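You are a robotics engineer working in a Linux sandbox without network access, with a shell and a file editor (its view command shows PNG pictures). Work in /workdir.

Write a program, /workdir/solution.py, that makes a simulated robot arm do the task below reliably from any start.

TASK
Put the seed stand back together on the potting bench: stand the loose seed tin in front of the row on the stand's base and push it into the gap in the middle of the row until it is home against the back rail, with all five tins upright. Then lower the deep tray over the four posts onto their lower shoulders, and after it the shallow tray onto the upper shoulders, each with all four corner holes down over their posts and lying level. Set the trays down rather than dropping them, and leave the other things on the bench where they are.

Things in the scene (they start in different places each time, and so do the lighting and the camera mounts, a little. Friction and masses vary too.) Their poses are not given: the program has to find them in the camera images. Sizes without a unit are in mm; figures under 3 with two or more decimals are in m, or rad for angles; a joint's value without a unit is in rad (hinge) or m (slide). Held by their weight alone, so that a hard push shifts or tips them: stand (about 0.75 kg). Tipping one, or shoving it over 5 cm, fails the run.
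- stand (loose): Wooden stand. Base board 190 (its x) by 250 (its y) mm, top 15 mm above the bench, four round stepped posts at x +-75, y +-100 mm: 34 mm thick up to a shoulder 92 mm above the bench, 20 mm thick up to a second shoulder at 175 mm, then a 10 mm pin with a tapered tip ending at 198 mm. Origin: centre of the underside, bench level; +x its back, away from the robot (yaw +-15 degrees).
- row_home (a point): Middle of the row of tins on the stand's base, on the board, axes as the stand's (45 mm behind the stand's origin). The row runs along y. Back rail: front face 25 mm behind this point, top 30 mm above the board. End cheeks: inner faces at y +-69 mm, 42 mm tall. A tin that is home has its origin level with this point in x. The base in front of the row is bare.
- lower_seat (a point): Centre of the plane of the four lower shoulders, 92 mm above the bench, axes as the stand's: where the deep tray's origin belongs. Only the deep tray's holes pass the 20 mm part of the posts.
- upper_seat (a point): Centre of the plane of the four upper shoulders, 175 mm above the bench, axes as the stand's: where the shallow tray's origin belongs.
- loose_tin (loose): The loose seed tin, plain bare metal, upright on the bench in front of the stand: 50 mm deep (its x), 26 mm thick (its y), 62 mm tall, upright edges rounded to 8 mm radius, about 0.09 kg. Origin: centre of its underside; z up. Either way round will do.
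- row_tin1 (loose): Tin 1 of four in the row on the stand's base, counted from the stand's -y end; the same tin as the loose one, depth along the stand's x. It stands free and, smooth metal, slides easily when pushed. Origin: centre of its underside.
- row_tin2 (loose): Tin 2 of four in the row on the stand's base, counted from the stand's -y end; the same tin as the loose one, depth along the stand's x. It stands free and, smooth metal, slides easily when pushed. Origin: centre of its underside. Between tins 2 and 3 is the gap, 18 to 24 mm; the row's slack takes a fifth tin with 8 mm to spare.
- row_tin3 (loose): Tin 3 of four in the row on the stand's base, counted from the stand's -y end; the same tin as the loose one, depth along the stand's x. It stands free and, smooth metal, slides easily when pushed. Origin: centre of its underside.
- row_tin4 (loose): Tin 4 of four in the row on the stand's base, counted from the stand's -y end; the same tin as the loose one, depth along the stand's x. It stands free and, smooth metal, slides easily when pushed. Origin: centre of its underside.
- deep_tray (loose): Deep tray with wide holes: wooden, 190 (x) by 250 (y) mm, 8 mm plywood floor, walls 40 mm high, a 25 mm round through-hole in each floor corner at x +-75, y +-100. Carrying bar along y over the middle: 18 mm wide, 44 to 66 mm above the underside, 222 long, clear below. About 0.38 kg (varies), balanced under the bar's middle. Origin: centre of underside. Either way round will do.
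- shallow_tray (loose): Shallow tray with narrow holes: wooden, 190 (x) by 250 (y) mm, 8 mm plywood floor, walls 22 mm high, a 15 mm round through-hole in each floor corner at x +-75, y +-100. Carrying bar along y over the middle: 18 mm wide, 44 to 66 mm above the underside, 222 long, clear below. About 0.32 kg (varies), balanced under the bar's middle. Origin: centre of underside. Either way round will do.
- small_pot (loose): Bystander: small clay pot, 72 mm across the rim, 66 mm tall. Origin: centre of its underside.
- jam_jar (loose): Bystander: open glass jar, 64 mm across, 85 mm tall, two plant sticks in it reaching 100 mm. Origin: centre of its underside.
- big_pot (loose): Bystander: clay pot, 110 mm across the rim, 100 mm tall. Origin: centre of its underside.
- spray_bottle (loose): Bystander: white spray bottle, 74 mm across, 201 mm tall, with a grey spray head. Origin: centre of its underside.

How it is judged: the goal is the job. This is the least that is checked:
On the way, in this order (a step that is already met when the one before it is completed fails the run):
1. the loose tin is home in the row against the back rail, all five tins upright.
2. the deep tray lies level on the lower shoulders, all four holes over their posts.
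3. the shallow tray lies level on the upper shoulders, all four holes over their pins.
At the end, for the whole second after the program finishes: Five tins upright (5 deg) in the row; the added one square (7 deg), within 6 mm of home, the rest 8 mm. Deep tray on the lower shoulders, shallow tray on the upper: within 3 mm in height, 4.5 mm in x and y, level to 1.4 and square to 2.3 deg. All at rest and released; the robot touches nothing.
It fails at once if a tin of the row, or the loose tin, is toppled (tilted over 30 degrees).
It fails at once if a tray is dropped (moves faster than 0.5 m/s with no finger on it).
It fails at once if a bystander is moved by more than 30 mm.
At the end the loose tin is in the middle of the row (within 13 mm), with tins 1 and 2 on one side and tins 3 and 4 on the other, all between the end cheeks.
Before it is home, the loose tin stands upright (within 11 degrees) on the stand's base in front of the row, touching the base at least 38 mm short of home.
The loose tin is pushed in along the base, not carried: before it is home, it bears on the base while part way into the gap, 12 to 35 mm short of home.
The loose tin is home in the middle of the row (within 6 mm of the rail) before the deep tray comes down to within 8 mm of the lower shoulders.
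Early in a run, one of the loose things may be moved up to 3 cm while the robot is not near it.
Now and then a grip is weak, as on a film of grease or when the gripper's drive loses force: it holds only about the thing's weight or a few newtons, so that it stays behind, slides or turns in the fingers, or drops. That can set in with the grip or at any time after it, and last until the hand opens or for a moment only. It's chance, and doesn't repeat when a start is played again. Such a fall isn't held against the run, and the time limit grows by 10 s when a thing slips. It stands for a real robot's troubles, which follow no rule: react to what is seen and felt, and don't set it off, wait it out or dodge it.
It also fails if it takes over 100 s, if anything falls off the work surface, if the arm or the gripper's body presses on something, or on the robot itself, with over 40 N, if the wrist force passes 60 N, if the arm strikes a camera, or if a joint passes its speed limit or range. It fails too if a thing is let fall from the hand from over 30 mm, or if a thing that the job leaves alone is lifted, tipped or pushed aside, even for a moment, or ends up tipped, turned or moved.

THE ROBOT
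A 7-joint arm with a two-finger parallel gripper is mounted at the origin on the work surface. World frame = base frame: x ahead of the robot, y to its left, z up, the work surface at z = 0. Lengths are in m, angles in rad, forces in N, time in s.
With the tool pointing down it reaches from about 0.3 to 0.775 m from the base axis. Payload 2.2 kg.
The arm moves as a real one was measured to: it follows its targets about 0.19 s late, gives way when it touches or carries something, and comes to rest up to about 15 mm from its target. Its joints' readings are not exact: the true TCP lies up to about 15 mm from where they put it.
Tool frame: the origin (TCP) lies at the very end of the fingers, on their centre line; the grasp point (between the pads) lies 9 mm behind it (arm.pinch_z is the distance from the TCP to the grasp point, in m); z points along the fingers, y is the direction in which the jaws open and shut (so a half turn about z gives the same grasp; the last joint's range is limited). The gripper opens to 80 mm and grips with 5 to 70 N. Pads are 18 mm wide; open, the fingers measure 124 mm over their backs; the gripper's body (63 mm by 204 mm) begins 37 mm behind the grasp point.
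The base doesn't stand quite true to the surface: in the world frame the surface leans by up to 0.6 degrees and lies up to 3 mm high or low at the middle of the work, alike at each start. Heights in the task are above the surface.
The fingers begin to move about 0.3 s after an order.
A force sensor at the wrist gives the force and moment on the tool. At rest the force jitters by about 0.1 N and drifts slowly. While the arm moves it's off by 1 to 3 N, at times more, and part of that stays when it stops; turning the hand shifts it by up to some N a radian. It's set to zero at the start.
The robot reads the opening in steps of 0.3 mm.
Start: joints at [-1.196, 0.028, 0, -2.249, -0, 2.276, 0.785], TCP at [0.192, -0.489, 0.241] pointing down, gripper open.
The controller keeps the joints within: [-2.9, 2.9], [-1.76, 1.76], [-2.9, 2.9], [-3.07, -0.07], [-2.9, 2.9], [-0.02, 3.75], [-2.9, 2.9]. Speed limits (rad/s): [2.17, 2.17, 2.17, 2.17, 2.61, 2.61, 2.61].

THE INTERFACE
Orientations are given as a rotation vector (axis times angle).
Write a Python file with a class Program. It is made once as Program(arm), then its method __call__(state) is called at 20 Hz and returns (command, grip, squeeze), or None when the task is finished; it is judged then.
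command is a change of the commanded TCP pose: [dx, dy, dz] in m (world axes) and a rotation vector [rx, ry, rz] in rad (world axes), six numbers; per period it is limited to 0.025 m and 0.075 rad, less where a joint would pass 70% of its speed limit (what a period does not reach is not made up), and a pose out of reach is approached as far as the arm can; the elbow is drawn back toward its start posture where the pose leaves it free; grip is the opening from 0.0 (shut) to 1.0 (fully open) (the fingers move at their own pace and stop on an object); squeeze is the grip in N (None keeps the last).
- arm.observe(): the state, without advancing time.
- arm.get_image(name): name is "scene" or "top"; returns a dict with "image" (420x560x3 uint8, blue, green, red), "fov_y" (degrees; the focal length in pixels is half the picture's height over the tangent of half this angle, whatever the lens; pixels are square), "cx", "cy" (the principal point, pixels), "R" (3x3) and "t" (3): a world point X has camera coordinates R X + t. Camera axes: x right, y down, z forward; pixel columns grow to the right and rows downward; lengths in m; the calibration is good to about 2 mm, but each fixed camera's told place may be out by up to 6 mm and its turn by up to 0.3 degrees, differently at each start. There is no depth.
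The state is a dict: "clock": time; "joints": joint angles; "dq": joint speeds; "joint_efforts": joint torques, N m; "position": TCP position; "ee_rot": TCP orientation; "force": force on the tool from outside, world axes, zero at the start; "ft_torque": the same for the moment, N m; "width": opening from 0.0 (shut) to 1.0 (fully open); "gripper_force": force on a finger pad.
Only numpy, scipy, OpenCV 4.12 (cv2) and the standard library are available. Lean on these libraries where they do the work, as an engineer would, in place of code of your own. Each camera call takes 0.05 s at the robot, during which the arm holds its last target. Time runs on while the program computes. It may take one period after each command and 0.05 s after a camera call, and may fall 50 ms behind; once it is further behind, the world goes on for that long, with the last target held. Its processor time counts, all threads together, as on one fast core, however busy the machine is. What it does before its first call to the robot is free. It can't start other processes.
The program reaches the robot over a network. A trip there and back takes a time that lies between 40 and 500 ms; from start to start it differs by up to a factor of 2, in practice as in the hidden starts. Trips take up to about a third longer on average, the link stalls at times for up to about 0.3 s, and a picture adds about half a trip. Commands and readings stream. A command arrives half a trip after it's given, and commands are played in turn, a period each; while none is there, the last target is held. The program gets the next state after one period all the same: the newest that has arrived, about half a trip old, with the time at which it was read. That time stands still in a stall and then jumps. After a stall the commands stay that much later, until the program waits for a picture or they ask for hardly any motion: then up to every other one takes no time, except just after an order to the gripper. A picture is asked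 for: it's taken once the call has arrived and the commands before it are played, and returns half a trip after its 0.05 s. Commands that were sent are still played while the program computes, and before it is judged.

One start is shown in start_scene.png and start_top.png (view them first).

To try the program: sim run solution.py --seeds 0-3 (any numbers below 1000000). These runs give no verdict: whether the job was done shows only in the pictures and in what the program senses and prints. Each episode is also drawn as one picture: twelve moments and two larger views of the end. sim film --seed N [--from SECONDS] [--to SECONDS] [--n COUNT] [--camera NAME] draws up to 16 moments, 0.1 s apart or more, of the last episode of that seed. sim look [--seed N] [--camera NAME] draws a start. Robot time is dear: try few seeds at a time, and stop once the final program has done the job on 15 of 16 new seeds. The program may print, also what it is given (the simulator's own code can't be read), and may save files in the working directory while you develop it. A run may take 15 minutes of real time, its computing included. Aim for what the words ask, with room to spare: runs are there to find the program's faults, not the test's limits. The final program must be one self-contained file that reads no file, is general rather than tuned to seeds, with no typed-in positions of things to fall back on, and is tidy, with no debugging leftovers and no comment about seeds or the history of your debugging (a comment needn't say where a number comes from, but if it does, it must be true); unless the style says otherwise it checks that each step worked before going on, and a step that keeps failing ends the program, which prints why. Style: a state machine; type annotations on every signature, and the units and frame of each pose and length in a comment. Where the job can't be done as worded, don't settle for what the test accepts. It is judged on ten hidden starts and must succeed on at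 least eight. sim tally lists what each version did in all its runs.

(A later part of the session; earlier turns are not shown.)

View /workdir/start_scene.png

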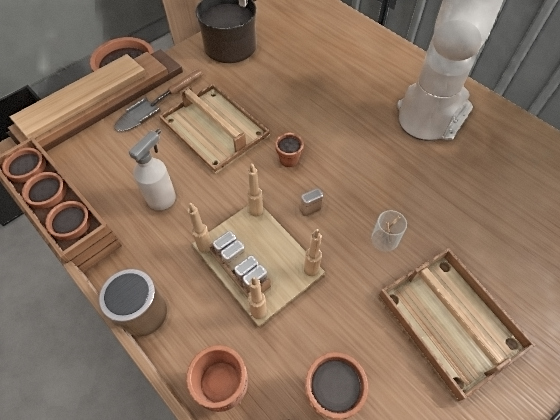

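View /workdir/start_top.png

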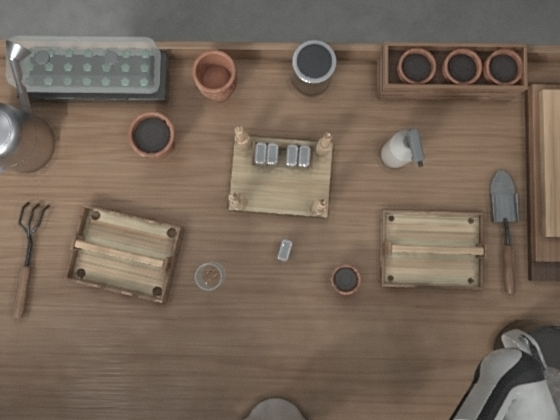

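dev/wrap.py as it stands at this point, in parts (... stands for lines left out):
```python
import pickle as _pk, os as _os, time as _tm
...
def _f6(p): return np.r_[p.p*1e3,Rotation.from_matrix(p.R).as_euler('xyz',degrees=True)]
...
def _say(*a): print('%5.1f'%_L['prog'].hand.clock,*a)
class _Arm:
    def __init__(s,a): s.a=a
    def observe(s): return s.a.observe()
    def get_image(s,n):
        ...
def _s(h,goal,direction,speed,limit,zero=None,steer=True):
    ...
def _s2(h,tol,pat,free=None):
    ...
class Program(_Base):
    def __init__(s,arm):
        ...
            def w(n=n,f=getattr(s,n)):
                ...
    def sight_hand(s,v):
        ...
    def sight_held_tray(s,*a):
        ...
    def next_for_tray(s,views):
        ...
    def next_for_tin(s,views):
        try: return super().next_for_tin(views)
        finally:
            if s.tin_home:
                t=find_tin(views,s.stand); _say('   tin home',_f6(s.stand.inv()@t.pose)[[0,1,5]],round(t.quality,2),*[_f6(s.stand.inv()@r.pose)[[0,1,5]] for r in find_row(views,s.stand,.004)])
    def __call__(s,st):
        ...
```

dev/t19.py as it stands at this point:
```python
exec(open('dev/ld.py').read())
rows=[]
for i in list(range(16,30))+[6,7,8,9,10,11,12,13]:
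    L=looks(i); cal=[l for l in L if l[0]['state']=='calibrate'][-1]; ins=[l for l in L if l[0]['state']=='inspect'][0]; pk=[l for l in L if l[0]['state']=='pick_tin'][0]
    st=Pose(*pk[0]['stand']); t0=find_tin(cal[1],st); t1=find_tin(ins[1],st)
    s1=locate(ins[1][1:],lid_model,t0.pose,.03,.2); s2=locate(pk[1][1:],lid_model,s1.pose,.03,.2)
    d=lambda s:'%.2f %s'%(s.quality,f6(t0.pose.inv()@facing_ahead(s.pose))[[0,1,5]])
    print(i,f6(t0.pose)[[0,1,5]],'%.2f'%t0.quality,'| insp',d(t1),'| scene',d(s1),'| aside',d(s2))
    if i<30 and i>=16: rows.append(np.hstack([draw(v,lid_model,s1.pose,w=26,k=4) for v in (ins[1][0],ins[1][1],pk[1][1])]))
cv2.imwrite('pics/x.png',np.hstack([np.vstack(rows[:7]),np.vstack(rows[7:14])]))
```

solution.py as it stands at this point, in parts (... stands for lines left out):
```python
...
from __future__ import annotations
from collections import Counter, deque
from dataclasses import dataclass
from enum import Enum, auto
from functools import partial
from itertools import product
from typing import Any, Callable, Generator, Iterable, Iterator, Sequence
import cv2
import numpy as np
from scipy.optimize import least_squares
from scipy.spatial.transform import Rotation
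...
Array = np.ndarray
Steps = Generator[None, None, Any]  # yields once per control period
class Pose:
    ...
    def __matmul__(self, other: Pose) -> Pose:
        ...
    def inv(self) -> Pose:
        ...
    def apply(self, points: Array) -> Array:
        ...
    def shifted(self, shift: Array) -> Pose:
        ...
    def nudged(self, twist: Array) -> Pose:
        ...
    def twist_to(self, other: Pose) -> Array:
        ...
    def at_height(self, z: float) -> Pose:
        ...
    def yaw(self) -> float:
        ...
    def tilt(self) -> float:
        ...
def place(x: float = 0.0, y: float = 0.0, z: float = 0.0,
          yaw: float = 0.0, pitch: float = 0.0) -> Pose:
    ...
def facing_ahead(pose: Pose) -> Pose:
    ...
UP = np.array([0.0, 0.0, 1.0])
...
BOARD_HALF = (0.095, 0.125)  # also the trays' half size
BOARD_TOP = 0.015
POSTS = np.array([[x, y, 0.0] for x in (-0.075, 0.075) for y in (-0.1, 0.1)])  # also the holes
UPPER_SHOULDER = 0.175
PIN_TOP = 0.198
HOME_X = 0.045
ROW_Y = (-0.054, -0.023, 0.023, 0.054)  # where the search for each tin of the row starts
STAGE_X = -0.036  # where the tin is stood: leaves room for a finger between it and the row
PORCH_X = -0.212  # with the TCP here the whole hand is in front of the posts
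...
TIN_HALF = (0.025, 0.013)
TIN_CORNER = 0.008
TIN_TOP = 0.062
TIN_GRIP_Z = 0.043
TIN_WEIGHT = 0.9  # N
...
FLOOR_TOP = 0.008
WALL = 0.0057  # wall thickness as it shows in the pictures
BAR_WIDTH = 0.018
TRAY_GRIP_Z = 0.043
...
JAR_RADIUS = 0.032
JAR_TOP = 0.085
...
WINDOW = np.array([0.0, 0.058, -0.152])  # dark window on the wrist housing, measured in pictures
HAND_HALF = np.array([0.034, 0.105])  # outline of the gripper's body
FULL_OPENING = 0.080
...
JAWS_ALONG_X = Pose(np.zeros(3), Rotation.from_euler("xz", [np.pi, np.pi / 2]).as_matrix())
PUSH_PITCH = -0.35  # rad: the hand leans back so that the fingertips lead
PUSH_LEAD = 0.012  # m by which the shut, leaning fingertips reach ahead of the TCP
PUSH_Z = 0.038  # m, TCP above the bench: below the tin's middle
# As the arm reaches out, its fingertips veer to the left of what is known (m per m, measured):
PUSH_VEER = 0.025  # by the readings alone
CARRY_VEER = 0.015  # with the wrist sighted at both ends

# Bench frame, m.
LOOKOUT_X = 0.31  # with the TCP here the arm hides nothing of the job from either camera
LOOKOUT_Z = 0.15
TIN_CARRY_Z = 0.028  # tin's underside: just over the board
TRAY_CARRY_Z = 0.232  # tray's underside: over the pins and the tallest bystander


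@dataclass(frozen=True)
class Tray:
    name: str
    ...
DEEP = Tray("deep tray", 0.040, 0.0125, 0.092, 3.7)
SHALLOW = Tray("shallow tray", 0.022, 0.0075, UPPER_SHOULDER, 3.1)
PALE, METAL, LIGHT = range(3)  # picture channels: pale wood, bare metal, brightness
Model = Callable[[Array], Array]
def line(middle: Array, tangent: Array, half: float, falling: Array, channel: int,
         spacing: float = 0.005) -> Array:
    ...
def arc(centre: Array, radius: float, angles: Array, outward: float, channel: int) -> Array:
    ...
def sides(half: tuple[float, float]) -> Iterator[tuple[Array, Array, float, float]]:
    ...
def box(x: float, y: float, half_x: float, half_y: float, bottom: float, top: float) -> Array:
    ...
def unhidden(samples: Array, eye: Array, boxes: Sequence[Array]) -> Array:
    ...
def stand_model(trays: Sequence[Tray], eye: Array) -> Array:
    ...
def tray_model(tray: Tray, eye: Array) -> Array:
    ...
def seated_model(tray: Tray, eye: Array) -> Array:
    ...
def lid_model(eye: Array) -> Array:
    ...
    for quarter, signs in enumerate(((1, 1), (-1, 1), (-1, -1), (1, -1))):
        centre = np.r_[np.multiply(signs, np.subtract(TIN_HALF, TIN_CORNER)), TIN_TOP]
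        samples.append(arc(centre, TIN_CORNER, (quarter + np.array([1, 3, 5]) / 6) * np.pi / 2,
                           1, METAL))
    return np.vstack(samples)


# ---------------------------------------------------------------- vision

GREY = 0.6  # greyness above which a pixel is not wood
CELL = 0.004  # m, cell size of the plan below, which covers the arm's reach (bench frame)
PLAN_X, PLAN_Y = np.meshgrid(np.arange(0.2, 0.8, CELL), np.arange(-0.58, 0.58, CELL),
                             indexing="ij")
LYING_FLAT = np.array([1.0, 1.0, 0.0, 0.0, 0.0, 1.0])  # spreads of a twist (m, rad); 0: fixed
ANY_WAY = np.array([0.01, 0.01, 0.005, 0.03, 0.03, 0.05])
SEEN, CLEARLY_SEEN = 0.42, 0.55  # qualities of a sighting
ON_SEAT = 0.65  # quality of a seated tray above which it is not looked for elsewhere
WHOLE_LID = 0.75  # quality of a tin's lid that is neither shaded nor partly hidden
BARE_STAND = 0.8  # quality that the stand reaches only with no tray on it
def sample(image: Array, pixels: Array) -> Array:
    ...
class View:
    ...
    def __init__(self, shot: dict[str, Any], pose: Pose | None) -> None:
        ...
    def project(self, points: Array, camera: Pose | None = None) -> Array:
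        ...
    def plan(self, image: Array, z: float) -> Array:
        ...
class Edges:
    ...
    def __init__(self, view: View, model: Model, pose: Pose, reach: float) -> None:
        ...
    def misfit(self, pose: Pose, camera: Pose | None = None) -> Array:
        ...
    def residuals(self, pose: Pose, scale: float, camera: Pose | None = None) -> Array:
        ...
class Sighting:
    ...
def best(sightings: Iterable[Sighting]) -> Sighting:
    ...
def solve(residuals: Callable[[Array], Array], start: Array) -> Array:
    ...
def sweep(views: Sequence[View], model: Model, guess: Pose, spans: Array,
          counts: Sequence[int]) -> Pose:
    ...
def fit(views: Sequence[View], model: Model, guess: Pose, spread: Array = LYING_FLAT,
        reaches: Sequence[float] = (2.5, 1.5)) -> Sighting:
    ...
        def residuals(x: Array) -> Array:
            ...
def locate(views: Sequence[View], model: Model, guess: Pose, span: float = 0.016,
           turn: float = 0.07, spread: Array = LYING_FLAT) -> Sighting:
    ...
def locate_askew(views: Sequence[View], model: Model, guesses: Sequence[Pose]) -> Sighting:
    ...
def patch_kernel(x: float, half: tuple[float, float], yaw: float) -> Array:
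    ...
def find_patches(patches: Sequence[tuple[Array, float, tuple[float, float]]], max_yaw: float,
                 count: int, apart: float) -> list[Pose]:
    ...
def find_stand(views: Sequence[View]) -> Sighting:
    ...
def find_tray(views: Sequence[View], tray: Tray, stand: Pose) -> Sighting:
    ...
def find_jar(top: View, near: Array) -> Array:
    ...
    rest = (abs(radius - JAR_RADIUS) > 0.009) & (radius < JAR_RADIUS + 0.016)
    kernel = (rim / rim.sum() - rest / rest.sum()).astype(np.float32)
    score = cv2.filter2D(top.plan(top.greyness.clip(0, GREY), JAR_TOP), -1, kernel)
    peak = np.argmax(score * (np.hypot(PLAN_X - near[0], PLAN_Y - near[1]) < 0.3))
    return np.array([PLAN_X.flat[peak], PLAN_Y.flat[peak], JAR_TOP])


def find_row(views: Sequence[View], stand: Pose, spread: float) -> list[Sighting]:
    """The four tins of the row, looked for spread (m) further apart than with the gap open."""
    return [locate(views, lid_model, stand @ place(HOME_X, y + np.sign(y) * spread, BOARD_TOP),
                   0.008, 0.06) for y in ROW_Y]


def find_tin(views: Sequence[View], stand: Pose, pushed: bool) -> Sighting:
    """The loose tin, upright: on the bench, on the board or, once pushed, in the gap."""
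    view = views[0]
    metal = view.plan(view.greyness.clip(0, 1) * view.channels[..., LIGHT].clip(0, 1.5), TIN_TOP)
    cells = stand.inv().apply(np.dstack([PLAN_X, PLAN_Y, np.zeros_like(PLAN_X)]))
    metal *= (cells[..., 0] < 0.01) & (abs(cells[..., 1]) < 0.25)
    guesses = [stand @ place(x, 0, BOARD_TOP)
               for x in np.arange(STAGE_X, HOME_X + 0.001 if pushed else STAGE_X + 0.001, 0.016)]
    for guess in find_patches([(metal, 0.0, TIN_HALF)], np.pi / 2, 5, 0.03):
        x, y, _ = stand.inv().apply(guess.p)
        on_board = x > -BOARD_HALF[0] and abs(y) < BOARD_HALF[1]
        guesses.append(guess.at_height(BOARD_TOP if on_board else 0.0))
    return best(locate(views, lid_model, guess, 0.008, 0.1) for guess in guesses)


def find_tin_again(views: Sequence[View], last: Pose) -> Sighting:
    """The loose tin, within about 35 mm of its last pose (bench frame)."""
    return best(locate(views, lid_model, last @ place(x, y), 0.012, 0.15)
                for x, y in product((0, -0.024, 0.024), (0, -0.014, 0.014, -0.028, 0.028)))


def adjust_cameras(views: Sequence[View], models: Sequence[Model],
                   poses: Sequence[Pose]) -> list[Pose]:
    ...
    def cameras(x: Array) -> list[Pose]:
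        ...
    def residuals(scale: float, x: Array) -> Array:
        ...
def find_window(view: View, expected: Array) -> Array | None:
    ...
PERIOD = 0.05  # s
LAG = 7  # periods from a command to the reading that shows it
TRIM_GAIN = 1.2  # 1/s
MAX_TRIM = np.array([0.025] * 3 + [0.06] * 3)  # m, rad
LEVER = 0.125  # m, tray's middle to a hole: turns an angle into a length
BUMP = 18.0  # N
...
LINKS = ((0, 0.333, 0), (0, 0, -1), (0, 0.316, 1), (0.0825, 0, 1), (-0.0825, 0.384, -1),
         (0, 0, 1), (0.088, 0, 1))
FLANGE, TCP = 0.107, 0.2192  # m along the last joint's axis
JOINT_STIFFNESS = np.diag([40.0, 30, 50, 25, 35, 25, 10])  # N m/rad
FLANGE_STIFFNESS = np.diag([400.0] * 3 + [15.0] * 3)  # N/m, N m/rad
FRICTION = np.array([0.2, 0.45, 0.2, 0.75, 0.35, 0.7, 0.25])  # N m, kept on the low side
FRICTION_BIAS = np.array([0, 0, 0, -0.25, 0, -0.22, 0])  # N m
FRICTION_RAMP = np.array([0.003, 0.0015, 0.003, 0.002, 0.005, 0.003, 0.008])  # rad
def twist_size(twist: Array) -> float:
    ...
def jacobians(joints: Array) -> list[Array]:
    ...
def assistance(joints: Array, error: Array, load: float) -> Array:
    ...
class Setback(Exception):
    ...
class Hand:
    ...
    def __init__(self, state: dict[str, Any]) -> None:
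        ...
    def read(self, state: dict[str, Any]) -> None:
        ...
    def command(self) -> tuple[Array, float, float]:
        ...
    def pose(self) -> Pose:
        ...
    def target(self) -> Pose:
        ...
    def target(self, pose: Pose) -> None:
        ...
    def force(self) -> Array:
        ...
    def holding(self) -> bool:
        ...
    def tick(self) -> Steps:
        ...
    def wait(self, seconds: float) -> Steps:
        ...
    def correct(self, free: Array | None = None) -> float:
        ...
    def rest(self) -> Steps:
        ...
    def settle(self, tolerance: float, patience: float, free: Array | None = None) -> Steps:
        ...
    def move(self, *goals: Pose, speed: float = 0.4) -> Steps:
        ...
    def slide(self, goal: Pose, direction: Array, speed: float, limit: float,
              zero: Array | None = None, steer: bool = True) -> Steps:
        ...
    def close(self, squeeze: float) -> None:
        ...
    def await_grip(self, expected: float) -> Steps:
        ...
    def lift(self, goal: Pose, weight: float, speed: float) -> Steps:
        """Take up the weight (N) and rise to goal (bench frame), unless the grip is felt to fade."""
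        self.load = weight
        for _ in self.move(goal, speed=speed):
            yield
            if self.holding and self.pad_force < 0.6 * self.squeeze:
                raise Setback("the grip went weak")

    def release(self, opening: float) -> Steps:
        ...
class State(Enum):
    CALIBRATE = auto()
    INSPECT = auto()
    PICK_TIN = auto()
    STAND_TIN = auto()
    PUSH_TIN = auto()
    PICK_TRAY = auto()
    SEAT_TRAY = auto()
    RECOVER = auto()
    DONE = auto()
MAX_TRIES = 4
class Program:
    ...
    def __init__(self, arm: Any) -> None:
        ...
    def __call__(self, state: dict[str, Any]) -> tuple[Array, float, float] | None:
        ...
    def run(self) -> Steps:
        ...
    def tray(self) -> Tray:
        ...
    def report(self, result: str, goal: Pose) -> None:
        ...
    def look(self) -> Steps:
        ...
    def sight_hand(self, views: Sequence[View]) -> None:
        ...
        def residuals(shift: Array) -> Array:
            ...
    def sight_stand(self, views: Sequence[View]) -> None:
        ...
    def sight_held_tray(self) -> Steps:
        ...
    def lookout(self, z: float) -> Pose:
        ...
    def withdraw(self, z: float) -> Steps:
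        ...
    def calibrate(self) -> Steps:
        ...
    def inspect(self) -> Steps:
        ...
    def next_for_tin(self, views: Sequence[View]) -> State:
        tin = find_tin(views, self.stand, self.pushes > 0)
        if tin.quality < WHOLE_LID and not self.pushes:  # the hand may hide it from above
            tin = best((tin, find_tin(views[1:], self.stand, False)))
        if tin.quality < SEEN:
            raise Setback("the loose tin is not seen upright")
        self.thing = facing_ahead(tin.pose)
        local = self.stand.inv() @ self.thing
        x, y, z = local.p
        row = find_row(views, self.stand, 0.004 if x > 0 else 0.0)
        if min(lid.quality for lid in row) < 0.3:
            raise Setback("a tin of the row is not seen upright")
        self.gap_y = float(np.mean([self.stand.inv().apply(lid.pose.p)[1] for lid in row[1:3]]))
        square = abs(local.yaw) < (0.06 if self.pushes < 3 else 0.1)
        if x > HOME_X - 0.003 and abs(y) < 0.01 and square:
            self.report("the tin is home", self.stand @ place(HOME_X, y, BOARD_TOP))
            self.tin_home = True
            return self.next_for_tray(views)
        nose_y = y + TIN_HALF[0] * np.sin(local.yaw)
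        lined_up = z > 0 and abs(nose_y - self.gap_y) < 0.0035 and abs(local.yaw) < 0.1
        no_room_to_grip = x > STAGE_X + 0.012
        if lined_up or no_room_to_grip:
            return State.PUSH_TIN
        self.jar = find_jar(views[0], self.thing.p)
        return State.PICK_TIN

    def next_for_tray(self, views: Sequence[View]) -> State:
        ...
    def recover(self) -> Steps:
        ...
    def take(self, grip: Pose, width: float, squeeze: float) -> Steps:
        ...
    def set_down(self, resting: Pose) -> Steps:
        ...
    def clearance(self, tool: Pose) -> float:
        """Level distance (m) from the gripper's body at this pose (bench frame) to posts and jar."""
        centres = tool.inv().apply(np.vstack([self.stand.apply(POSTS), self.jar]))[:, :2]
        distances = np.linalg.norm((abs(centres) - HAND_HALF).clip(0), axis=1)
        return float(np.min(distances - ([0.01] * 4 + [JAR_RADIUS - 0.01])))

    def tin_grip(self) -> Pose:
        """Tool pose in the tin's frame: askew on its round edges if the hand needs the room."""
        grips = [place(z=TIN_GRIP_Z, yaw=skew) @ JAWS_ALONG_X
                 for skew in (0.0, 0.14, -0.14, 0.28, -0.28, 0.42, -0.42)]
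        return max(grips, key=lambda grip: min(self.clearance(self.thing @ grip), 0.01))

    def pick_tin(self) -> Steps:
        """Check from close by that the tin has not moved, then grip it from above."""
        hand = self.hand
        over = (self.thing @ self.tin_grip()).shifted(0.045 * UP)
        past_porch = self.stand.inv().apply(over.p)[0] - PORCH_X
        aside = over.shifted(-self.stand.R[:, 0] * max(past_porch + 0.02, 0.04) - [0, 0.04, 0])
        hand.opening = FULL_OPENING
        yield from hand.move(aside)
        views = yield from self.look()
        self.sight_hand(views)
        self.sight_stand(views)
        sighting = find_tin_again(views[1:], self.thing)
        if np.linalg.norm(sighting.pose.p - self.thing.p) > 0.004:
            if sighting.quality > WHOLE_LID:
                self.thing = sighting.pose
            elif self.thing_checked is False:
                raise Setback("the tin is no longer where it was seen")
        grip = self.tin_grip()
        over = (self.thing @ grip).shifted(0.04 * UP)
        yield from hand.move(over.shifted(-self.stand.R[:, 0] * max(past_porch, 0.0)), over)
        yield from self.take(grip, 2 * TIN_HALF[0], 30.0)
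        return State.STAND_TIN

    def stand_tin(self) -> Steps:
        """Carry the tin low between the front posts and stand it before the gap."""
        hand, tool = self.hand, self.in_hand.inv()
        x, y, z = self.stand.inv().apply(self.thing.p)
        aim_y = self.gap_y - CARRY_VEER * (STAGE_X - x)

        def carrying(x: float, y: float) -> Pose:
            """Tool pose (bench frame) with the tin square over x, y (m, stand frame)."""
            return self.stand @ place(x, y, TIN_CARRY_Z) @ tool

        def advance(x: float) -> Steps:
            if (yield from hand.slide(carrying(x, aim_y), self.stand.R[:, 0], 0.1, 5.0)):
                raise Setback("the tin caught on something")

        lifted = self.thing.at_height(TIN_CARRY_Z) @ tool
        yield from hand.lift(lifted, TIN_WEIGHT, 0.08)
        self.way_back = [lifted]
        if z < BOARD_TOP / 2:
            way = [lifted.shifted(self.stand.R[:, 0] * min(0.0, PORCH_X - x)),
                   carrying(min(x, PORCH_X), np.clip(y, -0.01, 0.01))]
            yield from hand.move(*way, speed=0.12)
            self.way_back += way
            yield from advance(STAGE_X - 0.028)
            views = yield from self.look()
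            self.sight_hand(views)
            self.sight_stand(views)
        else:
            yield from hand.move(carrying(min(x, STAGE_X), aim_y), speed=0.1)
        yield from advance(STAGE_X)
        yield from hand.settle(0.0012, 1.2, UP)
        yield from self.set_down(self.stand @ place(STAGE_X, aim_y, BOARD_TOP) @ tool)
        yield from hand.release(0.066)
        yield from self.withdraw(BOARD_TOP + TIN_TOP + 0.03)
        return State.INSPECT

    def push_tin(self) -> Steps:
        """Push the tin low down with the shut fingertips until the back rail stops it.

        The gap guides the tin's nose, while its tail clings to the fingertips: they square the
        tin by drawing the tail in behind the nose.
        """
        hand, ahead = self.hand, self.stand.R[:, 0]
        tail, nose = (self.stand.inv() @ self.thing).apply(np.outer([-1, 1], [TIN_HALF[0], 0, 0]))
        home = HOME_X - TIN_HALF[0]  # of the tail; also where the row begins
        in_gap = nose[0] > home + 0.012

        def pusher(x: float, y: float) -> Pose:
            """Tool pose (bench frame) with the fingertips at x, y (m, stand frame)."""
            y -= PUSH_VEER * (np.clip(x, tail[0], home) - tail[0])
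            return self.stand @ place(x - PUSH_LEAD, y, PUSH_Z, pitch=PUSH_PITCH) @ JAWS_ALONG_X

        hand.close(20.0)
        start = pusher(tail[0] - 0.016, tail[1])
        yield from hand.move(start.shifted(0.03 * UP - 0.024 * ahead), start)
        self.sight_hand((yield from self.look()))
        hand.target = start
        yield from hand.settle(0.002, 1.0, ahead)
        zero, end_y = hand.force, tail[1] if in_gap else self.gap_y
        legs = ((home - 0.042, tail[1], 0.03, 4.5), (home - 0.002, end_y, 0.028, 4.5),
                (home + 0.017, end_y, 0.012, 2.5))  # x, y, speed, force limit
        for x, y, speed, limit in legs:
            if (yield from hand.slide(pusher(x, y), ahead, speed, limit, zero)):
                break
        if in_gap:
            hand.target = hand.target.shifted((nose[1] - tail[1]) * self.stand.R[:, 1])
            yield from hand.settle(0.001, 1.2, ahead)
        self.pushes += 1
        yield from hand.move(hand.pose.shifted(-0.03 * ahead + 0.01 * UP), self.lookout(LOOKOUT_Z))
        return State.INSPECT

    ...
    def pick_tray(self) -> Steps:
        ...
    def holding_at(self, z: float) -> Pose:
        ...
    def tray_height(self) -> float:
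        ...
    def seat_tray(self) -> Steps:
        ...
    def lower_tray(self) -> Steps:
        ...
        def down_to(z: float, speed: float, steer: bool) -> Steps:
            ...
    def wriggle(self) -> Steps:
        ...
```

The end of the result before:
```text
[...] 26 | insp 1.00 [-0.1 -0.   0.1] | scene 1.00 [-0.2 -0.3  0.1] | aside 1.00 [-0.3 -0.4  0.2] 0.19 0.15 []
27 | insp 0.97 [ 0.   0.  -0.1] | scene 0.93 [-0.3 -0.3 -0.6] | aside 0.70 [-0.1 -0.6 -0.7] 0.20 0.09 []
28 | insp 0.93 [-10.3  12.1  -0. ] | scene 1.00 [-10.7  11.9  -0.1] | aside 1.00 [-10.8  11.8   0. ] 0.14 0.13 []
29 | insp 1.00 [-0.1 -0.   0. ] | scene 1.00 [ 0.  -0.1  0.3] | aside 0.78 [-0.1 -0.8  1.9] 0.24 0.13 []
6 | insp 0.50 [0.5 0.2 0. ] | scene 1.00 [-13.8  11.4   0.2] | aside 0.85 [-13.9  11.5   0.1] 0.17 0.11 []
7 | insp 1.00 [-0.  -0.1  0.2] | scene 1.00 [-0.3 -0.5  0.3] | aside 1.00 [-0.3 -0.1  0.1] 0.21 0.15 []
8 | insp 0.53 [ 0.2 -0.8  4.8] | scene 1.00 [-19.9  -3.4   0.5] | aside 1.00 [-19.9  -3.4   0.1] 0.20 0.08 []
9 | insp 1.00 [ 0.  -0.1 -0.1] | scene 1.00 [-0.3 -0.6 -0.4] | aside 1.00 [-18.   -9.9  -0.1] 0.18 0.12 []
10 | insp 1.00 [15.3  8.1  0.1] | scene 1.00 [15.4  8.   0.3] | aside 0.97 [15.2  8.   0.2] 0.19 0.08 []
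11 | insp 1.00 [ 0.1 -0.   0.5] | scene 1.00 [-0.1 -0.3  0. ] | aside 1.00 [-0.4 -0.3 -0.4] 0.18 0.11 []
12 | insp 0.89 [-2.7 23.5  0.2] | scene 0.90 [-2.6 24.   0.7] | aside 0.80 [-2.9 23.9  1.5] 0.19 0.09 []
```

```bash
cd /workdir && python3 - <<'E'
s=open('solution.py').read()
def rep(a,b):
    global s
    assert s.count(a)==1,a
    s=s.replace(a,b)
i=s.index('    def pick_tin('); j=s.index('    def stand_tin(')
s=s[:i]+'''    def before_posts(self, tool: Pose, margin: float = 0.0) -> Pose:
        """The tool pose (bench frame), drawn back until margin (m) short of the porch."""
        past = self.stand.inv().apply(tool.p)[0] - PORCH_X + margin
        return tool.shifted(-max(past, 0.0) * self.stand.R[:, 0])

    def pick_tin(self) -> Steps:
        """Check from close by that the tin has not moved, then grip it from above."""
        hand = self.hand
        over = (self.thing @ self.tin_grip()).at_height(TIN_HOVER_Z)
        hand.opening = FULL_OPENING
        yield from hand.move(self.before_posts(over.shifted(self.thing.R @ [-0.03, -0.05, 0]), 0.02))
        views = yield from self.look()
        self.sight_hand(views)
        self.sight_stand(views)
        sighting = find_tin_again(views[1:], self.thing)
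        if sighting.quality < SEEN:
            raise Setback("the tin is no longer where it was seen")
        if twist_size(self.thing.twist_to(sighting.pose)) > 0.006:
            self.thing = sighting.pose
        grip = self.tin_grip()
        over = (self.thing @ grip).at_height(TIN_HOVER_Z)
        yield from hand.move(self.before_posts(over), over)
        yield from self.take(grip, 2 * TIN_HALF[0], 30.0)
        return State.STAND_TIN

'''+s[j:]
rep('''TIN_CARRY_Z =''','''TIN_HOVER_Z = 0.115  # TCP: over the jar's sticks
TIN_CARRY_Z =''')
rep('''            way = [lifted.shifted(self.stand.R[:, 0] * min(0.0, PORCH_X - x)),
                   carrying(min(x, PORCH_X), np.clip(y, -0.01, 0.01))]
''','''            way = [self.before_posts(lifted), carrying(min(x, PORCH_X), np.clip(y, -0.01, 0.01))]
''')
rep('''        hand.close(20.0)
''','''        self.pushes += 1
        hand.close(20.0)
''')
rep('''        self.pushes += 1
        yield from hand.move(hand.pose.shifted''','''        yield from hand.move(hand.pose.shifted''')
rep('''    guesses = [stand @ place(x, 0, BOARD_TOP)
               for x in np.arange(STAGE_X, HOME_X + 0.001 if pushed else STAGE_X + 0.001, 0.016)]
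''','''    guesses = [stand @ place(x, 0, BOARD_TOP)
               for x in np.linspace(STAGE_X, HOME_X, 6 if pushed else 1)]
''')
rep('''        """Take up the weight (N) and rise to goal (bench frame), unless the grip is felt to fade."""''','''        """Take up the weight (N) and rise to goal (bench frame), unless the grip fades."""''')
rep('''        """Level distance (m) from the gripper's body at this pose (bench frame) to posts and jar."""''','''        """Level distance (m) from the hand at this pose (bench frame) to posts and jar."""''')
rep('''        yield from hand.move(self.before_posts(over.shifted(self.thing.R @ [-0.03, -0.05, 0]), 0.02))
''','''        aside = over.shifted(self.thing.R @ [-0.03, -0.05, 0])  # leaves it in the scene view
        yield from hand.move(self.before_posts(aside, 0.02))
''')
open('solution.py','w').write(s)
w=open('dev/wrap.py').read()
w=w.replace("t=find_tin(views,s.stand)","t=find_tin(views,s.stand,True)")
open('dev/wrap.py','w').write(w)
E
cat > dev/t21.py <<'E'
exec(open('dev/ld.py').read())
for i in range(14):
    out=[]
    for b,vs in [l for l in looks(i) if l[0]['state']=='inspect' and l[0]['seated']==0][1:]:
        st=Pose(*b['stand']); t=find_tin(vs,st,True); u=find_tin(vs,st,False)
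        if b['clock']<58: out.append('%.0fs %.2f %s (%.2f)'%(b['clock'],t.quality,f6(st.inv()@facing_ahead(t.pose))[[0,1,2,5]],u.quality))
    print(i,*out[:4])
E
python3 dev/t21.py; awk 'length>100' solution.py
```

```text
0 31s 0.59 [45.7  2.  15.  -2.1] (0.31) 52s 0.31 [-299.   116.6    0.   -61.4] (0.31)
1 18s 1.00 [-40.6   2.1  15.   -0.5] (1.00) 28s 0.54 [44.2  0.7 15.  -5. ] (0.28) 35s 0.55 [44.3  0.6 15.  -5. ] (0.25) 54s 0.28 [-294.6  132.4    0.    46.4] (0.28)
2 13s 0.97 [-197.7  -43.9    0.    -5.2] (0.97) 26s 0.85 [-37.7   1.7  15.    0. ] (0.85) 36s 0.61 [44.6 -0.2 15.  -7.2] (0.31) 43s 0.56 [45.1 -0.6 15.  -5.6] (0.35)
3 18s 1.00 [-36.1   5.8  15.   -1. ] (1.00) 29s 0.91 [-39.   -1.1  15.    0.1] (0.91) 40s 0.50 [45.2  1.6 15.  -5.7] (0.33) 49s 0.64 [45.7 -1.2 15.   2.3] (0.33)
4 18s 1.00 [-39.    6.3  15.   -1.1] (1.00) 30s 1.00 [-39.8   1.1  15.    0.4] (1.00) 41s 0.62 [45.2  0.8 15.  -3.5] (0.30) 50s 0.69 [45.6 -1.  15.  -1.7] (0.30)
5 17s 1.00 [-38.6   4.2  15.   -0.7] (1.00) 29s 0.99 [-40.   -0.1  15.   -0.5] (0.99) 39s 0.59 [44.5  0.8 15.  -3.7] (0.28)
6 18s 1.00 [-38.1   2.   15.   -0.1] (1.00) 28s 0.57 [44.4  0.5 15.  -3.2] (0.34)
7 19s 1.00 [-39.1   4.2  15.   -0.7] (1.00) 29s 0.69 [44.8  1.1 15.  -2.8] (0.26)
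8 18s 0.99 [-37.7   2.8  15.    0.1] (0.99) 28s 0.49 [44.8  0.3 15.  -4.8] (0.34) 38s 0.59 [46.1 -2.2 15.   0.1] (0.36)
9 13s 1.00 [-224.1  -62.7    0.     4.2] (1.00) 27s 1.00 [-38.1   1.6  15.    0.6] (1.00) 37s 0.57 [44.9  0.9 15.  -0.8] (0.29)
10 18s 1.00 [-37.5  -0.3  15.    0.4] (1.00) 29s 0.61 [47.3  0.1 15.  -2.3] (0.35) 48s 0.36 [-298.9 -167.3    0.   -50.6] (0.36)
11 19s 1.00 [-38.6  -0.7  15.   -0.4] (1.00) 29s 0.53 [44.8 -0.8 15.  -2.3] (0.33) 48s 0.29 [-302.7  102.7    0.     2.2] (0.29)
12 18s 0.68 [-37.6  -1.3  15.   -1.9] (0.68) 29s 0.61 [49.8 -1.3 15.  -5.6] (0.20) 38s 0.57 [46.8 -2.8 15.   1. ] (0.26) 56s 0.28 [-298.4  -92.5    0.    19.6] (0.28)
13 14s 1.00 [-224.2  -62.4    0.     3.8] (1.00) 27s 1.00 [-38.2  -1.   15.    0.2] (1.00) 37s 0.56 [44.6  0.3 15.   0.6] (0.29) 49s 0.55 [44.6  0.8 15.  -0.3] (0.31)
```

```bash
cd /workdir && cat > dev/t22.py <<'E'
exec(open('dev/ld.py').read())
rows=[]
for i in range(14):
    for b,vs in [l for l in looks(i) if l[0]['state']=='inspect' and l[0]['seated']==0][1:]:
        st=Pose(*b['stand']); t=find_tin(vs,st,True); x=(st.inv()@t.pose).p[0]
        if t.quality<.42: continue
        row=find_row(vs,st,.004 if x>0 else 0)
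        print(i,'%.0f'%b['clock'],'%.2f'%t.quality,[round(float(fit([v],lid_model,t.pose).quality),2) for v in vs],'x %.0f'%(x*1e3),np.array([r.quality for r in row])*100,np.array([(st.inv()@r.pose).p[1] for r in row])*1e3)
        if x>0 and i in(1,3,8,11,12,13) and len(rows)<8: rows.append(np.hstack([draw(v,lid_model,t.pose,w=34,k=5) for v in vs]))
cv2.imwrite('pics/x.png',np.hstack([np.vstack(rows[:4]),np.vstack(rows[4:8])]))
E
python3 dev/t22.py
```

View /workdir/pics/x.png

```text
0 31 0.59 [0.62, 0.62] x 46 [81.2 66.2 41.2 68.8] [-52.5 -26.1  27.5  53.7]
1 18 1.00 [1.0, 1.0] x -41 [100.  100.   98.8  88.8] [-53.8 -23.3  23.   53.3]
1 28 0.54 [0.55, 0.53] x 44 [78.8 58.8 42.5 60. ] [-53.6 -27.   26.3  53.3]
1 35 0.55 [0.55, 0.53] x 44 [78.8 58.8 43.8 58.8] [-53.6 -27.1  26.3  53.3]
2 13 0.97 [1.0, 0.97] x -198 [95. 85. 95. 85.] [-54.2 -24.8  23.6  53. ]
2 26 0.85 [0.82, 0.88] x -38 [95.  86.2 93.8 86.2] [-54.2 -24.9  23.6  53. ]
2 36 0.61 [0.5, 0.7] x 45 [88.8 65.  56.2 70. ] [-54.2 -27.7  25.2  52.9]
2 43 0.56 [0.53, 0.65] x 45 [92.5 56.2 57.5 70. ] [-54.3 -27.8  24.9  52.8]
2 50 0.54 [0.55, 0.68] x 46 [88.8 60.  56.2 73.8] [-54.2 -27.7  25.   52.8]
2 57 0.57 [0.55, 0.68] x 45 [92.5 57.5 51.2 70. ] [-54.1 -27.7  25.1  52.9]
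3 18 1.00 [1.0, 1.0] x -36 [100.   97.5  96.2  91.2] [-54.1 -24.5  23.5  54.1]
3 29 0.91 [0.97, 0.85] x -39 [100.   96.2  95.   91.2] [-54.1 -24.4  23.6  54.1]
3 40 0.50 [0.5, 0.5] x 45 [90.  66.2 32.5 58.8] [-53.9 -25.3  27.4  54.1]
3 49 0.64 [0.68, 0.68] x 46 [86.2 52.5 53.8 58.8] [-54.2 -26.1  27.4  54. ]
4 18 1.00 [1.0, 0.97] x -39 [100.  100.   95.   93.8] [-54.2 -22.4  24.4  53.1]
4 30 1.00 [1.0, 1.0] x -40 [100.  100.   93.8  92.5] [-54.1 -22.4  24.4  53.2]
4 41 0.62 [0.62, 0.68] x 45 [81.2 80.  46.2 80. ] [-53.9 -26.9  25.7  53.1]
4 50 0.69 [0.65, 0.65] x 46 [81.2 63.7 57.5 83.8] [-54.1 -26.5  26.5  52.8]
5 17 1.00 [1.0, 1.0] x -39 [100.  100.   98.8  92.5] [-54.3 -23.6  23.5  53.9]
5 29 0.99 [0.95, 1.0] x -40 [100.  100.   97.5  92.5] [-54.3 -23.6  23.5  53.9]
5 39 0.59 [0.55, 0.6] x 44 [83.8 71.2 53.8 77.5] [-54.1 -26.9  25.7  53.8]
6 18 1.00 [1.0, 1.0] x -38 [ 98.8 100.   98.8  92.5] [-54.3 -23.6  23.6  53.9]
6 28 0.57 [0.53, 0.55] x 44 [83.8 71.2 57.5 83.8] [-54.1 -27.3  25.4  53.9]
7 19 1.00 [0.97, 1.0] x -39 [ 98.8 100.   95.   92.5] [-54.2 -22.5  24.3  53.1]
7 29 0.69 [0.65, 0.65] x 45 [82.5 80.  43.8 76.2] [-53.9 -26.8  26.5  53. ]
8 18 0.99 [0.97, 0.97] x -38 [98.8 97.5 96.2 91.2] [-54.1 -24.4  23.5  54.1]
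8 28 0.49 [0.45, 0.5] x 45 [75.  56.2 60.  80. ] [-53.9 -27.4  25.3  54.3]
8 38 0.59 [0.5, 0.68] x 46 [72.5 41.2 70.  82.5] [-54.  -26.8  25.8  54.2]
9 13 1.00 [1.0, 1.0] x -224 [98.8 93.8 96.2 83.8] [-53.4 -24.6  24.6  53. ]
9 27 1.00 [1.0, 1.0] x -38 [98.8 93.8 96.2 85. ] [-53.5 -24.7  24.5  52.9]
9 37 0.57 [0.68, 0.62] x 45 [76.2 65.  43.8 75. ] [-53.  -26.6  26.1  53. ]
10 18 1.00 [1.0, 1.0] x -37 [ 98.8 100.  100.  100. ] [-54.3 -23.7  22.2  53.7]
10 29 0.61 [0.65, 0.72] x 47 [88.8 70.  51.2 80. ] [-54.2 -27.5  26.1  53.9]
11 19 1.00 [0.97, 0.97] x -39 [ 95.   98.8 100.   90. ] [-53.4 -24.2  22.6  53.4]
11 29 0.53 [0.45, 0.62] x 45 [66.2 48.8 60.  80. ] [-53.1 -27.8  25.5  53.4]
12 18 0.68 [0.75, 0.68] x -38 [ 93.8 100.   97.5  83.8] [-53.1 -24.   24.   53.6]
12 29 0.61 [0.6, 0.55] x 50 [68.8 47.5 63.7 75. ] [-54.  -28.5  23.9  52.3]
12 38 0.57 [0.53, 0.53] x 47 [68.8 41.2 65.  76.2] [-53.6 -27.4  25.3  52.9]
13 14 1.00 [1.0, 1.0] x -224 [97.5 93.8 96.2 85. ] [-53.4 -24.7  24.6  53. ]
13 27 1.00 [1.0, 1.0] x -38 [97.5 92.5 96.2 83.8] [-53.4 -24.7  24.5  53. ]
13 37 0.56 [0.57, 0.6] x 45 [75.  60.  48.8 77.5] [-53.  -26.8  25.7  53. ]
13 49 0.55 [0.62, 0.6] x 45 [77.5 60.  50.  77.5] [-53.  -26.7  25.7  53.1]
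```

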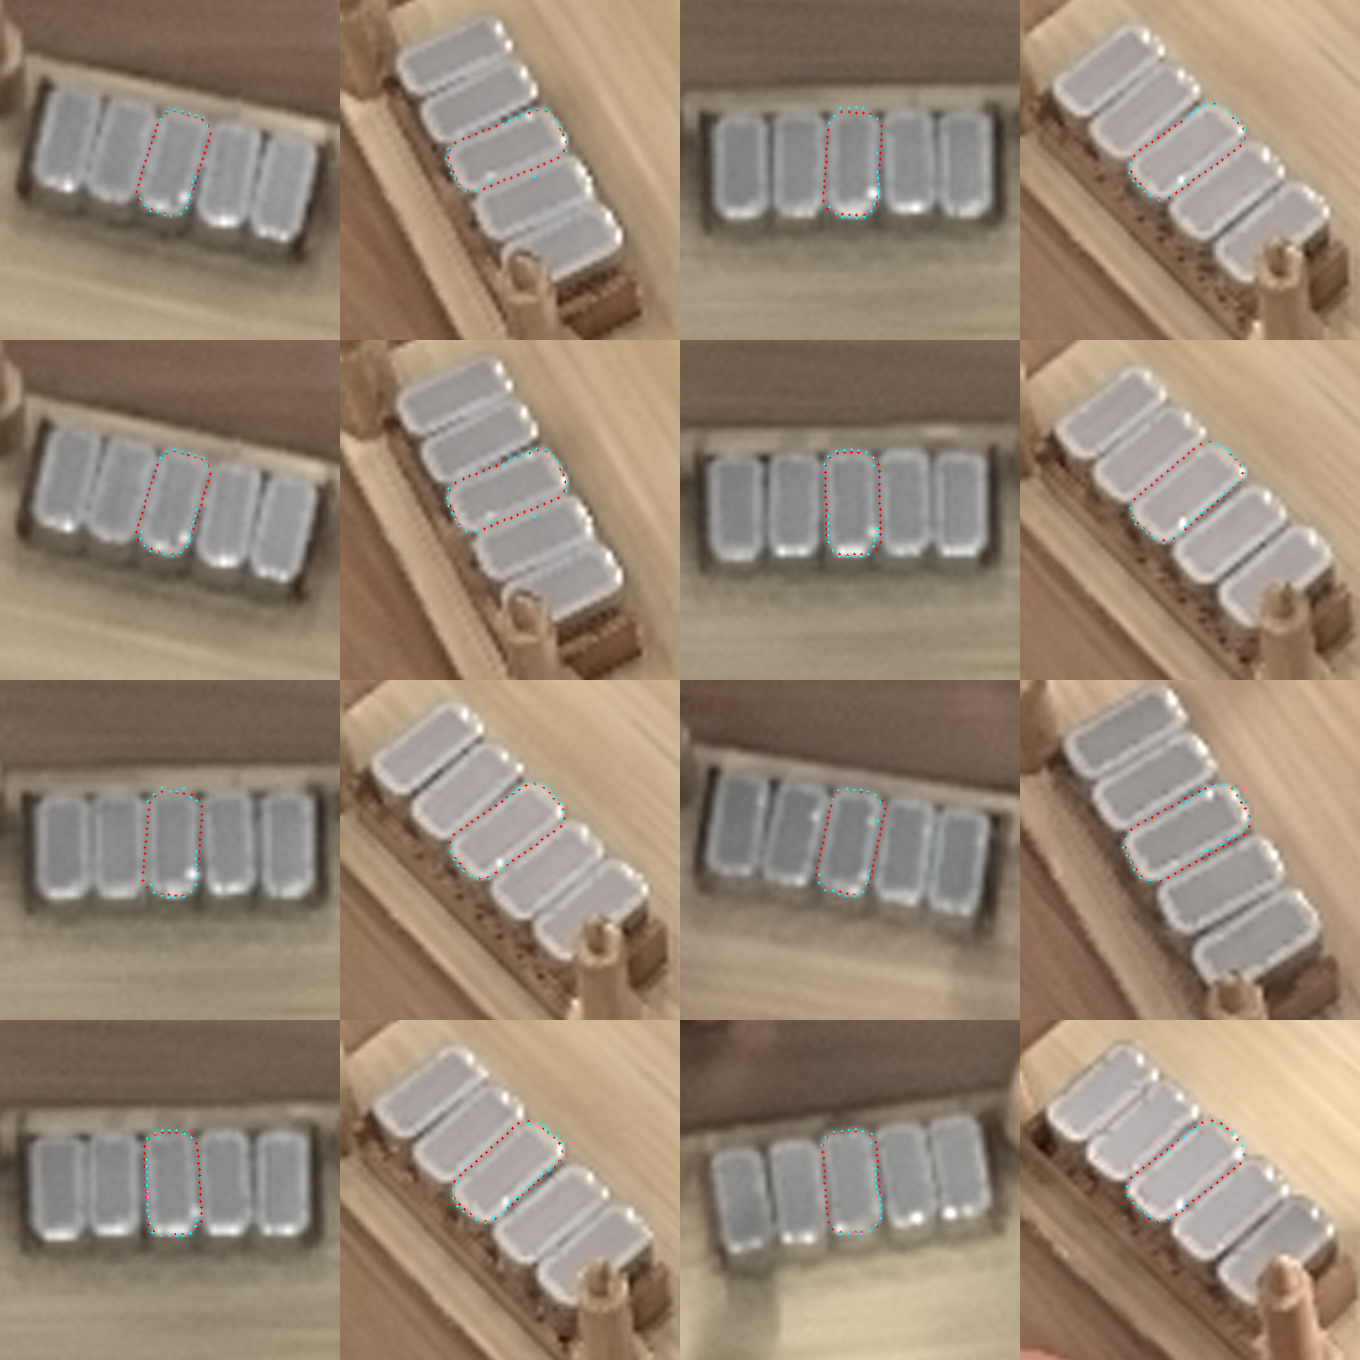

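```bash
cd /workdir && python3 - <<'E'
s=open('solution.py').read()
def rep(a,b):
    global s
    assert s.count(a)==1,a
    s=s.replace(a,b)
rep('''# ---------------------------------------------------------------- vision
''','''def lid_ends_model(eye: Array) -> Array:
    """A lid without its long sides, which show no edge where they touch another lid."""
    samples = lid_model(eye)
    return samples[abs(samples[:, 0]) > TIN_HALF[0] - TIN_CORNER]


# ---------------------------------------------------------------- vision
''')
i=s.index('def find_row('); j=s.index('def find_tin_again')
s=s[:i]+'''def locate_in_row(views: Sequence[View], guess: Pose) -> Sighting:
    """Find a tin near the guess (bench frame), judging the sighting by the lid's ends alone."""
    pose = locate(views, lid_model, guess, 0.008, 0.08).pose
    return Sighting(pose, fit(views, lid_ends_model, pose, reaches=(1.5,)).quality)


def find_row(views: Sequence[View], stand: Pose, spread: float) -> list[Sighting]:
    """The four tins of the row, looked for spread (m) further apart than with the gap open."""
    return [locate_in_row(views, stand @ place(HOME_X, y + np.sign(y) * spread, BOARD_TOP))
            for y in ROW_Y]


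def find_tin(views: Sequence[View], stand: Pose, pushed: bool) -> Sighting:
    """The loose tin, upright: on the bench, on the board or, once pushed, in the gap."""
    view = views[0]
    metal = view.plan(view.greyness.clip(0, 1) * view.channels[..., LIGHT].clip(0, 1.5), TIN_TOP)
    cells = stand.inv().apply(np.dstack([PLAN_X, PLAN_Y, np.zeros_like(PLAN_X)]))
    metal *= (cells[..., 0] < 0.01) & (abs(cells[..., 1]) < 0.25)
    guesses = [stand @ place(STAGE_X, 0, BOARD_TOP)]
    for guess in find_patches([(metal, 0.0, TIN_HALF)], np.pi / 2, 5, 0.03):
        x, y, _ = stand.inv().apply(guess.p)
        on_board = x > -BOARD_HALF[0] and abs(y) < BOARD_HALF[1]
        guesses.append(guess.at_height(BOARD_TOP if on_board else 0.0))
    sightings = [locate(views, lid_model, guess, 0.008, 0.1) for guess in guesses]
    if pushed:
        sightings += [locate_in_row(views, stand @ place(x, 0, BOARD_TOP))
                      for x in np.arange(HOME_X, STAGE_X, -0.014)]
    return best(sightings)


'''+s[j:]
rep("if min(lid.quality for lid in row) < 0.3:","if min(lid.quality for lid in row) < 0.35:")
open('solution.py','w').write(s)
E
sed -i 's/\[round(float(fit(\[v\],lid_model,t.pose).quality),2) for v in vs\]/f6(st.inv()@facing_ahead(t.pose))[[0,1,5]]/; s/if t.quality<.42: continue/if b["clock"]>58: continue/' dev/t22.py; python3 dev/t22.py
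cat > dev/t23.py <<'E'
exec(open('dev/ld.py').read())
for i in range(16,30):
    b,vs=[l for l in looks(i) if l[0]['state']=='inspect'][0]; st=Pose(*b['stand'])
    print(i,'empty gap',np.array([locate_in_row(vs,st@place(x,0,BOARD_TOP)).quality for x in np.arange(HOME_X,STAGE_X,-.014)])*100,'row',np.array([r.quality for r in find_row(vs,st,0)])*100,'stand %.2f'%locate(vs,partial(stand_model,()),st).quality,[round(float(find_tray(vs,t,st).quality),2) for t in(DEEP,SHALLOW)])
E
python3 dev/t23.py
```

```text
0 31 0.94 [45.8  2.  -2.1] x 46 [94.4 88.9 88.9 86.1] [-52.6 -26.1  27.5  53.7]
0 52 0.31 [-299.   116.6  -61.4] x -299 [2.8 0.  5.6 8.3] [-61.2 -24.9  28.8  62.8]
1 18 1.00 [-40.6   2.1  -0.5] x -41 [100.  100.  100.   77.8] [-53.8 -23.3  23.   53.3]
1 28 0.89 [44.3  0.8 -4.5] x 44 [94.4 88.9 88.9 75. ] [-53.5 -27.   26.4  53.3]
1 35 0.89 [44.3  0.8 -4.8] x 44 [94.4 88.9 88.9 72.2] [-53.6 -27.1  26.4  53.3]
1 54 0.33 [21.  -1.1 -5.1] x 21 [ 8.3 16.7 16.7  5.6] [-68.7 -31.5  31.3  64.8]
2 13 0.97 [-197.7  -43.9   -5.2] x -198 [88.9 80.6 91.7 86.1] [-54.2 -24.8  23.6  53. ]
2 26 0.85 [-37.7   1.7   0. ] x -38 [91.7 75.  91.7 86.1] [-54.2 -24.9  23.6  53. ]
2 36 0.83 [44.5 -0.7 -5.2] x 44 [91.7 80.6 77.8 80.6] [-54.2 -27.7  25.2  52.9]
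2 43 0.81 [45.  -0.7 -5.5] x 45 [88.9 75.  77.8 80.6] [-54.3 -27.8  25.   52.8]
2 50 0.81 [45.7 -0.9 -5.6] x 46 [77.8 83.3 75.  80.6] [-54.2 -27.7  25.   52.8]
2 57 0.83 [44.8 -1.3 -4.2] x 45 [86.1 77.8 77.8 77.8] [-54.1 -27.7  25.2  52.9]
3 18 1.00 [-36.1   5.8  -1. ] x -36 [ 97.2  94.4  91.7 100. ] [-54.1 -24.5  23.5  54.1]
3 29 0.91 [-39.   -1.1   0.1] x -39 [ 97.2  88.9  88.9 100. ] [-54.1 -24.4  23.5  54.1]
3 40 0.75 [45.1  1.7 -4.1] x 45 [94.4 91.7 72.2 88.9] [-53.9 -25.2  27.4  54.1]
3 49 0.92 [45.7 -1.2  2.3] x 46 [100.   86.1  86.1  83.3] [-54.2 -26.1  27.4  54. ]
4 18 1.00 [-39.    6.3  -1.1] x -39 [100.  100.   97.2  94.4] [-54.1 -22.5  24.4  53.1]
4 30 1.00 [-39.8   1.1   0.4] x -40 [100.  100.   97.2  91.7] [-54.1 -22.4  24.3  53.1]
4 41 0.86 [45.2  0.8 -3.7] x 45 [100.   91.7  80.6  88.9] [-53.9 -26.9  25.8  53.1]
4 50 0.94 [45.7 -0.9 -1.6] x 46 [97.2 88.9 88.9 91.7] [-54.1 -26.5  26.5  52.8]
5 17 1.00 [-38.6   4.2  -0.7] x -39 [100.  100.  100.   86.1] [-54.3 -23.6  23.5  53.9]
5 29 0.99 [-40.   -0.1  -0.5] x -40 [100.  100.  100.   86.1] [-54.3 -23.6  23.5  53.9]
5 39 0.92 [44.5  0.7 -3. ] x 44 [94.4 88.9 88.9 83.3] [-54.1 -26.9  25.7  53.8]
6 18 1.00 [-38.1   2.   -0.1] x -38 [ 97.2 100.  100.   86.1] [-54.3 -23.6  23.6  53.9]
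6 28 0.89 [44.4  0.5 -3.3] x 44 [94.4 88.9 86.1 83.3] [-54.1 -27.2  25.4  53.9]
7 19 1.00 [-39.1   4.2  -0.7] x -39 [100.  100.   94.4  94.4] [-54.2 -22.5  24.3  53.1]
7 29 0.89 [44.8  1.1 -2.9] x 45 [100.   86.1  75.   91.7] [-53.9 -26.8  26.6  53. ]
8 18 0.99 [-37.7   2.8   0.1] x -38 [ 97.2  94.4  91.7 100. ] [-54.1 -24.4  23.5  54.1]
8 28 0.78 [44.9  0.4 -4.8] x 45 [91.7 83.3 77.8 91.7] [-53.9 -27.4  25.3  54.2]
8 38 0.89 [46.1 -2.2  0.2] x 46 [94.4 86.1 88.9 91.7] [-54.  -26.7  25.8  54.2]
9 13 1.00 [-224.1  -62.7    4.2] x -224 [100.   97.2  97.2  91.7] [-53.4 -24.6  24.6  53. ]
9 27 1.00 [-38.1   1.6   0.6] x -38 [100.   97.2  97.2  88.9] [-53.4 -24.7  24.5  52.9]
9 37 0.89 [44.7  0.8 -0.8] x 45 [91.7 88.9 94.4 86.1] [-53.  -26.6  26.   53.1]
10 18 1.00 [-37.5  -0.3   0.4] x -37 [ 97.2 100.  100.  100. ] [-54.3 -23.7  22.2  53.7]
10 29 0.92 [47.3  0.1 -2.2] x 47 [ 97.2  86.1  88.9 100. ] [-54.2 -27.5  26.2  53.9]
10 48 0.36 [-298.9 -167.3  -50.6] x -299 [13.9 13.9  8.3 13.9] [-47.7 -23.7  28.7  55.6]
11 19 1.00 [-38.6  -0.7  -0.4] x -39 [100.  100.  100.   83.3] [-53.4 -24.2  22.6  53.4]
11 29 0.92 [44.8 -0.8 -2.4] x 45 [91.7 88.9 86.1 77.8] [-53.1 -27.8  25.4  53.5]
11 48 0.29 [-302.7  102.7    2.2] x -303 [0.  0.  0.  8.3] [-54.9 -27.8  16.8  52.7]
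12 18 0.72 [-37.1  -1.2  -1. ] x -37 [ 97.2 100.   94.4  83.3] [-53.2 -24.   24.   53.6]
12 29 0.89 [49.8 -1.3 -5.6] x 50 [94.4 80.6 88.9 83.3] [-54.  -28.5  23.9  52.3]
12 38 0.75 [46.9 -3.   0.6] x 47 [94.4 83.3 75.  75. ] [-53.5 -27.4  25.3  52.9]
12 56 0.28 [-298.4  -92.5   19.6] x -298 [13.9 13.9 19.4 16.7] [-42.1 -20.6  16.8  62.7]
13 14 1.00 [-224.2  -62.4    3.8] x -224 [100.   97.2  97.2  91.7] [-53.4 -24.7  24.6  53. ]
13 27 1.00 [-38.2  -1.    0.2] x -38 [100.   97.2  97.2  88.9] [-53.4 -24.7  24.5  53. ]
13 37 0.92 [44.6  0.3  0.8] x 45 [94.4 88.9 91.7 88.9] [-53.  -26.8  25.7  53. ]
13 49 0.92 [44.6  0.3  0.5] x 45 [94.4 88.9 88.9 88.9] [-53.  -26.6  25.7  53.1]
16 empty gap [80.6  0.   0.   2.8  0.   0. ] row [ 97.2 100.  100.   97.2] stand 1.00 [0.78, 0.86]
17 empty gap [52.8  0.   0.   2.8  0.   0. ] row [100.   97.2  97.2  97.2] stand 0.98 [0.9, 0.82]
18 empty gap [19.4 41.7  0.   2.8  0.   2.8] row [97.2 94.4 94.4 91.7] stand 0.99 [0.74, 0.95]
19 empty gap [13.9  5.6  5.6 11.1  0.   0. ] row [100.   94.4  94.4 100. ] stand 0.98 [0.78, 0.85]
20 empty gap [88.9  0.  16.7 13.9  0.   0. ] row [100.  100.  100.   91.7] stand 0.98 [0.78, 0.86]
21 empty gap [63.9  2.8  0.  13.9  0.   0. ] row [100.  100.  100.   94.4] stand 0.98 [0.76, 0.81]
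22 empty gap [8.3 2.8 8.3 8.3 0.  0. ] row [ 97.2 100.   88.9  94.4] stand 0.99 [0.76, 0.92]
23 empty gap [30.6  0.   0.   0.   0.   0. ] row [100.  100.  100.   88.9] stand 0.98 [0.68, 0.81]
24 empty gap [33.3  0.   0.   0.   0.   0. ] row [100.  100.  100.   91.7] stand 0.97 [0.79, 0.87]
25 empty gap [16.7  2.8  5.6  0.   0.   0. ] row [100.  100.  100.   83.3] stand 0.99 [0.66, 0.83]
26 empty gap [55.6  0.   0.   2.8  0.   0. ] row [100.   94.4 100.   97.2] stand 0.98 [0.75, 0.92]
27 empty gap [22.2 36.1  0.   5.6  0.   0. ] row [100.   97.2  97.2  91.7] stand 0.98 [0.8, 0.82]
28 empty gap [22.2  0.   0.   0.   0.   0. ] row [100.  100.  100.   97.2] stand 0.95 [0.74, 0.91]
29 empty gap [27.8 36.1  0.   0.   0.   0. ] row [100.  100.  100.   86.1] stand 0.98 [0.88, 0.78]
```

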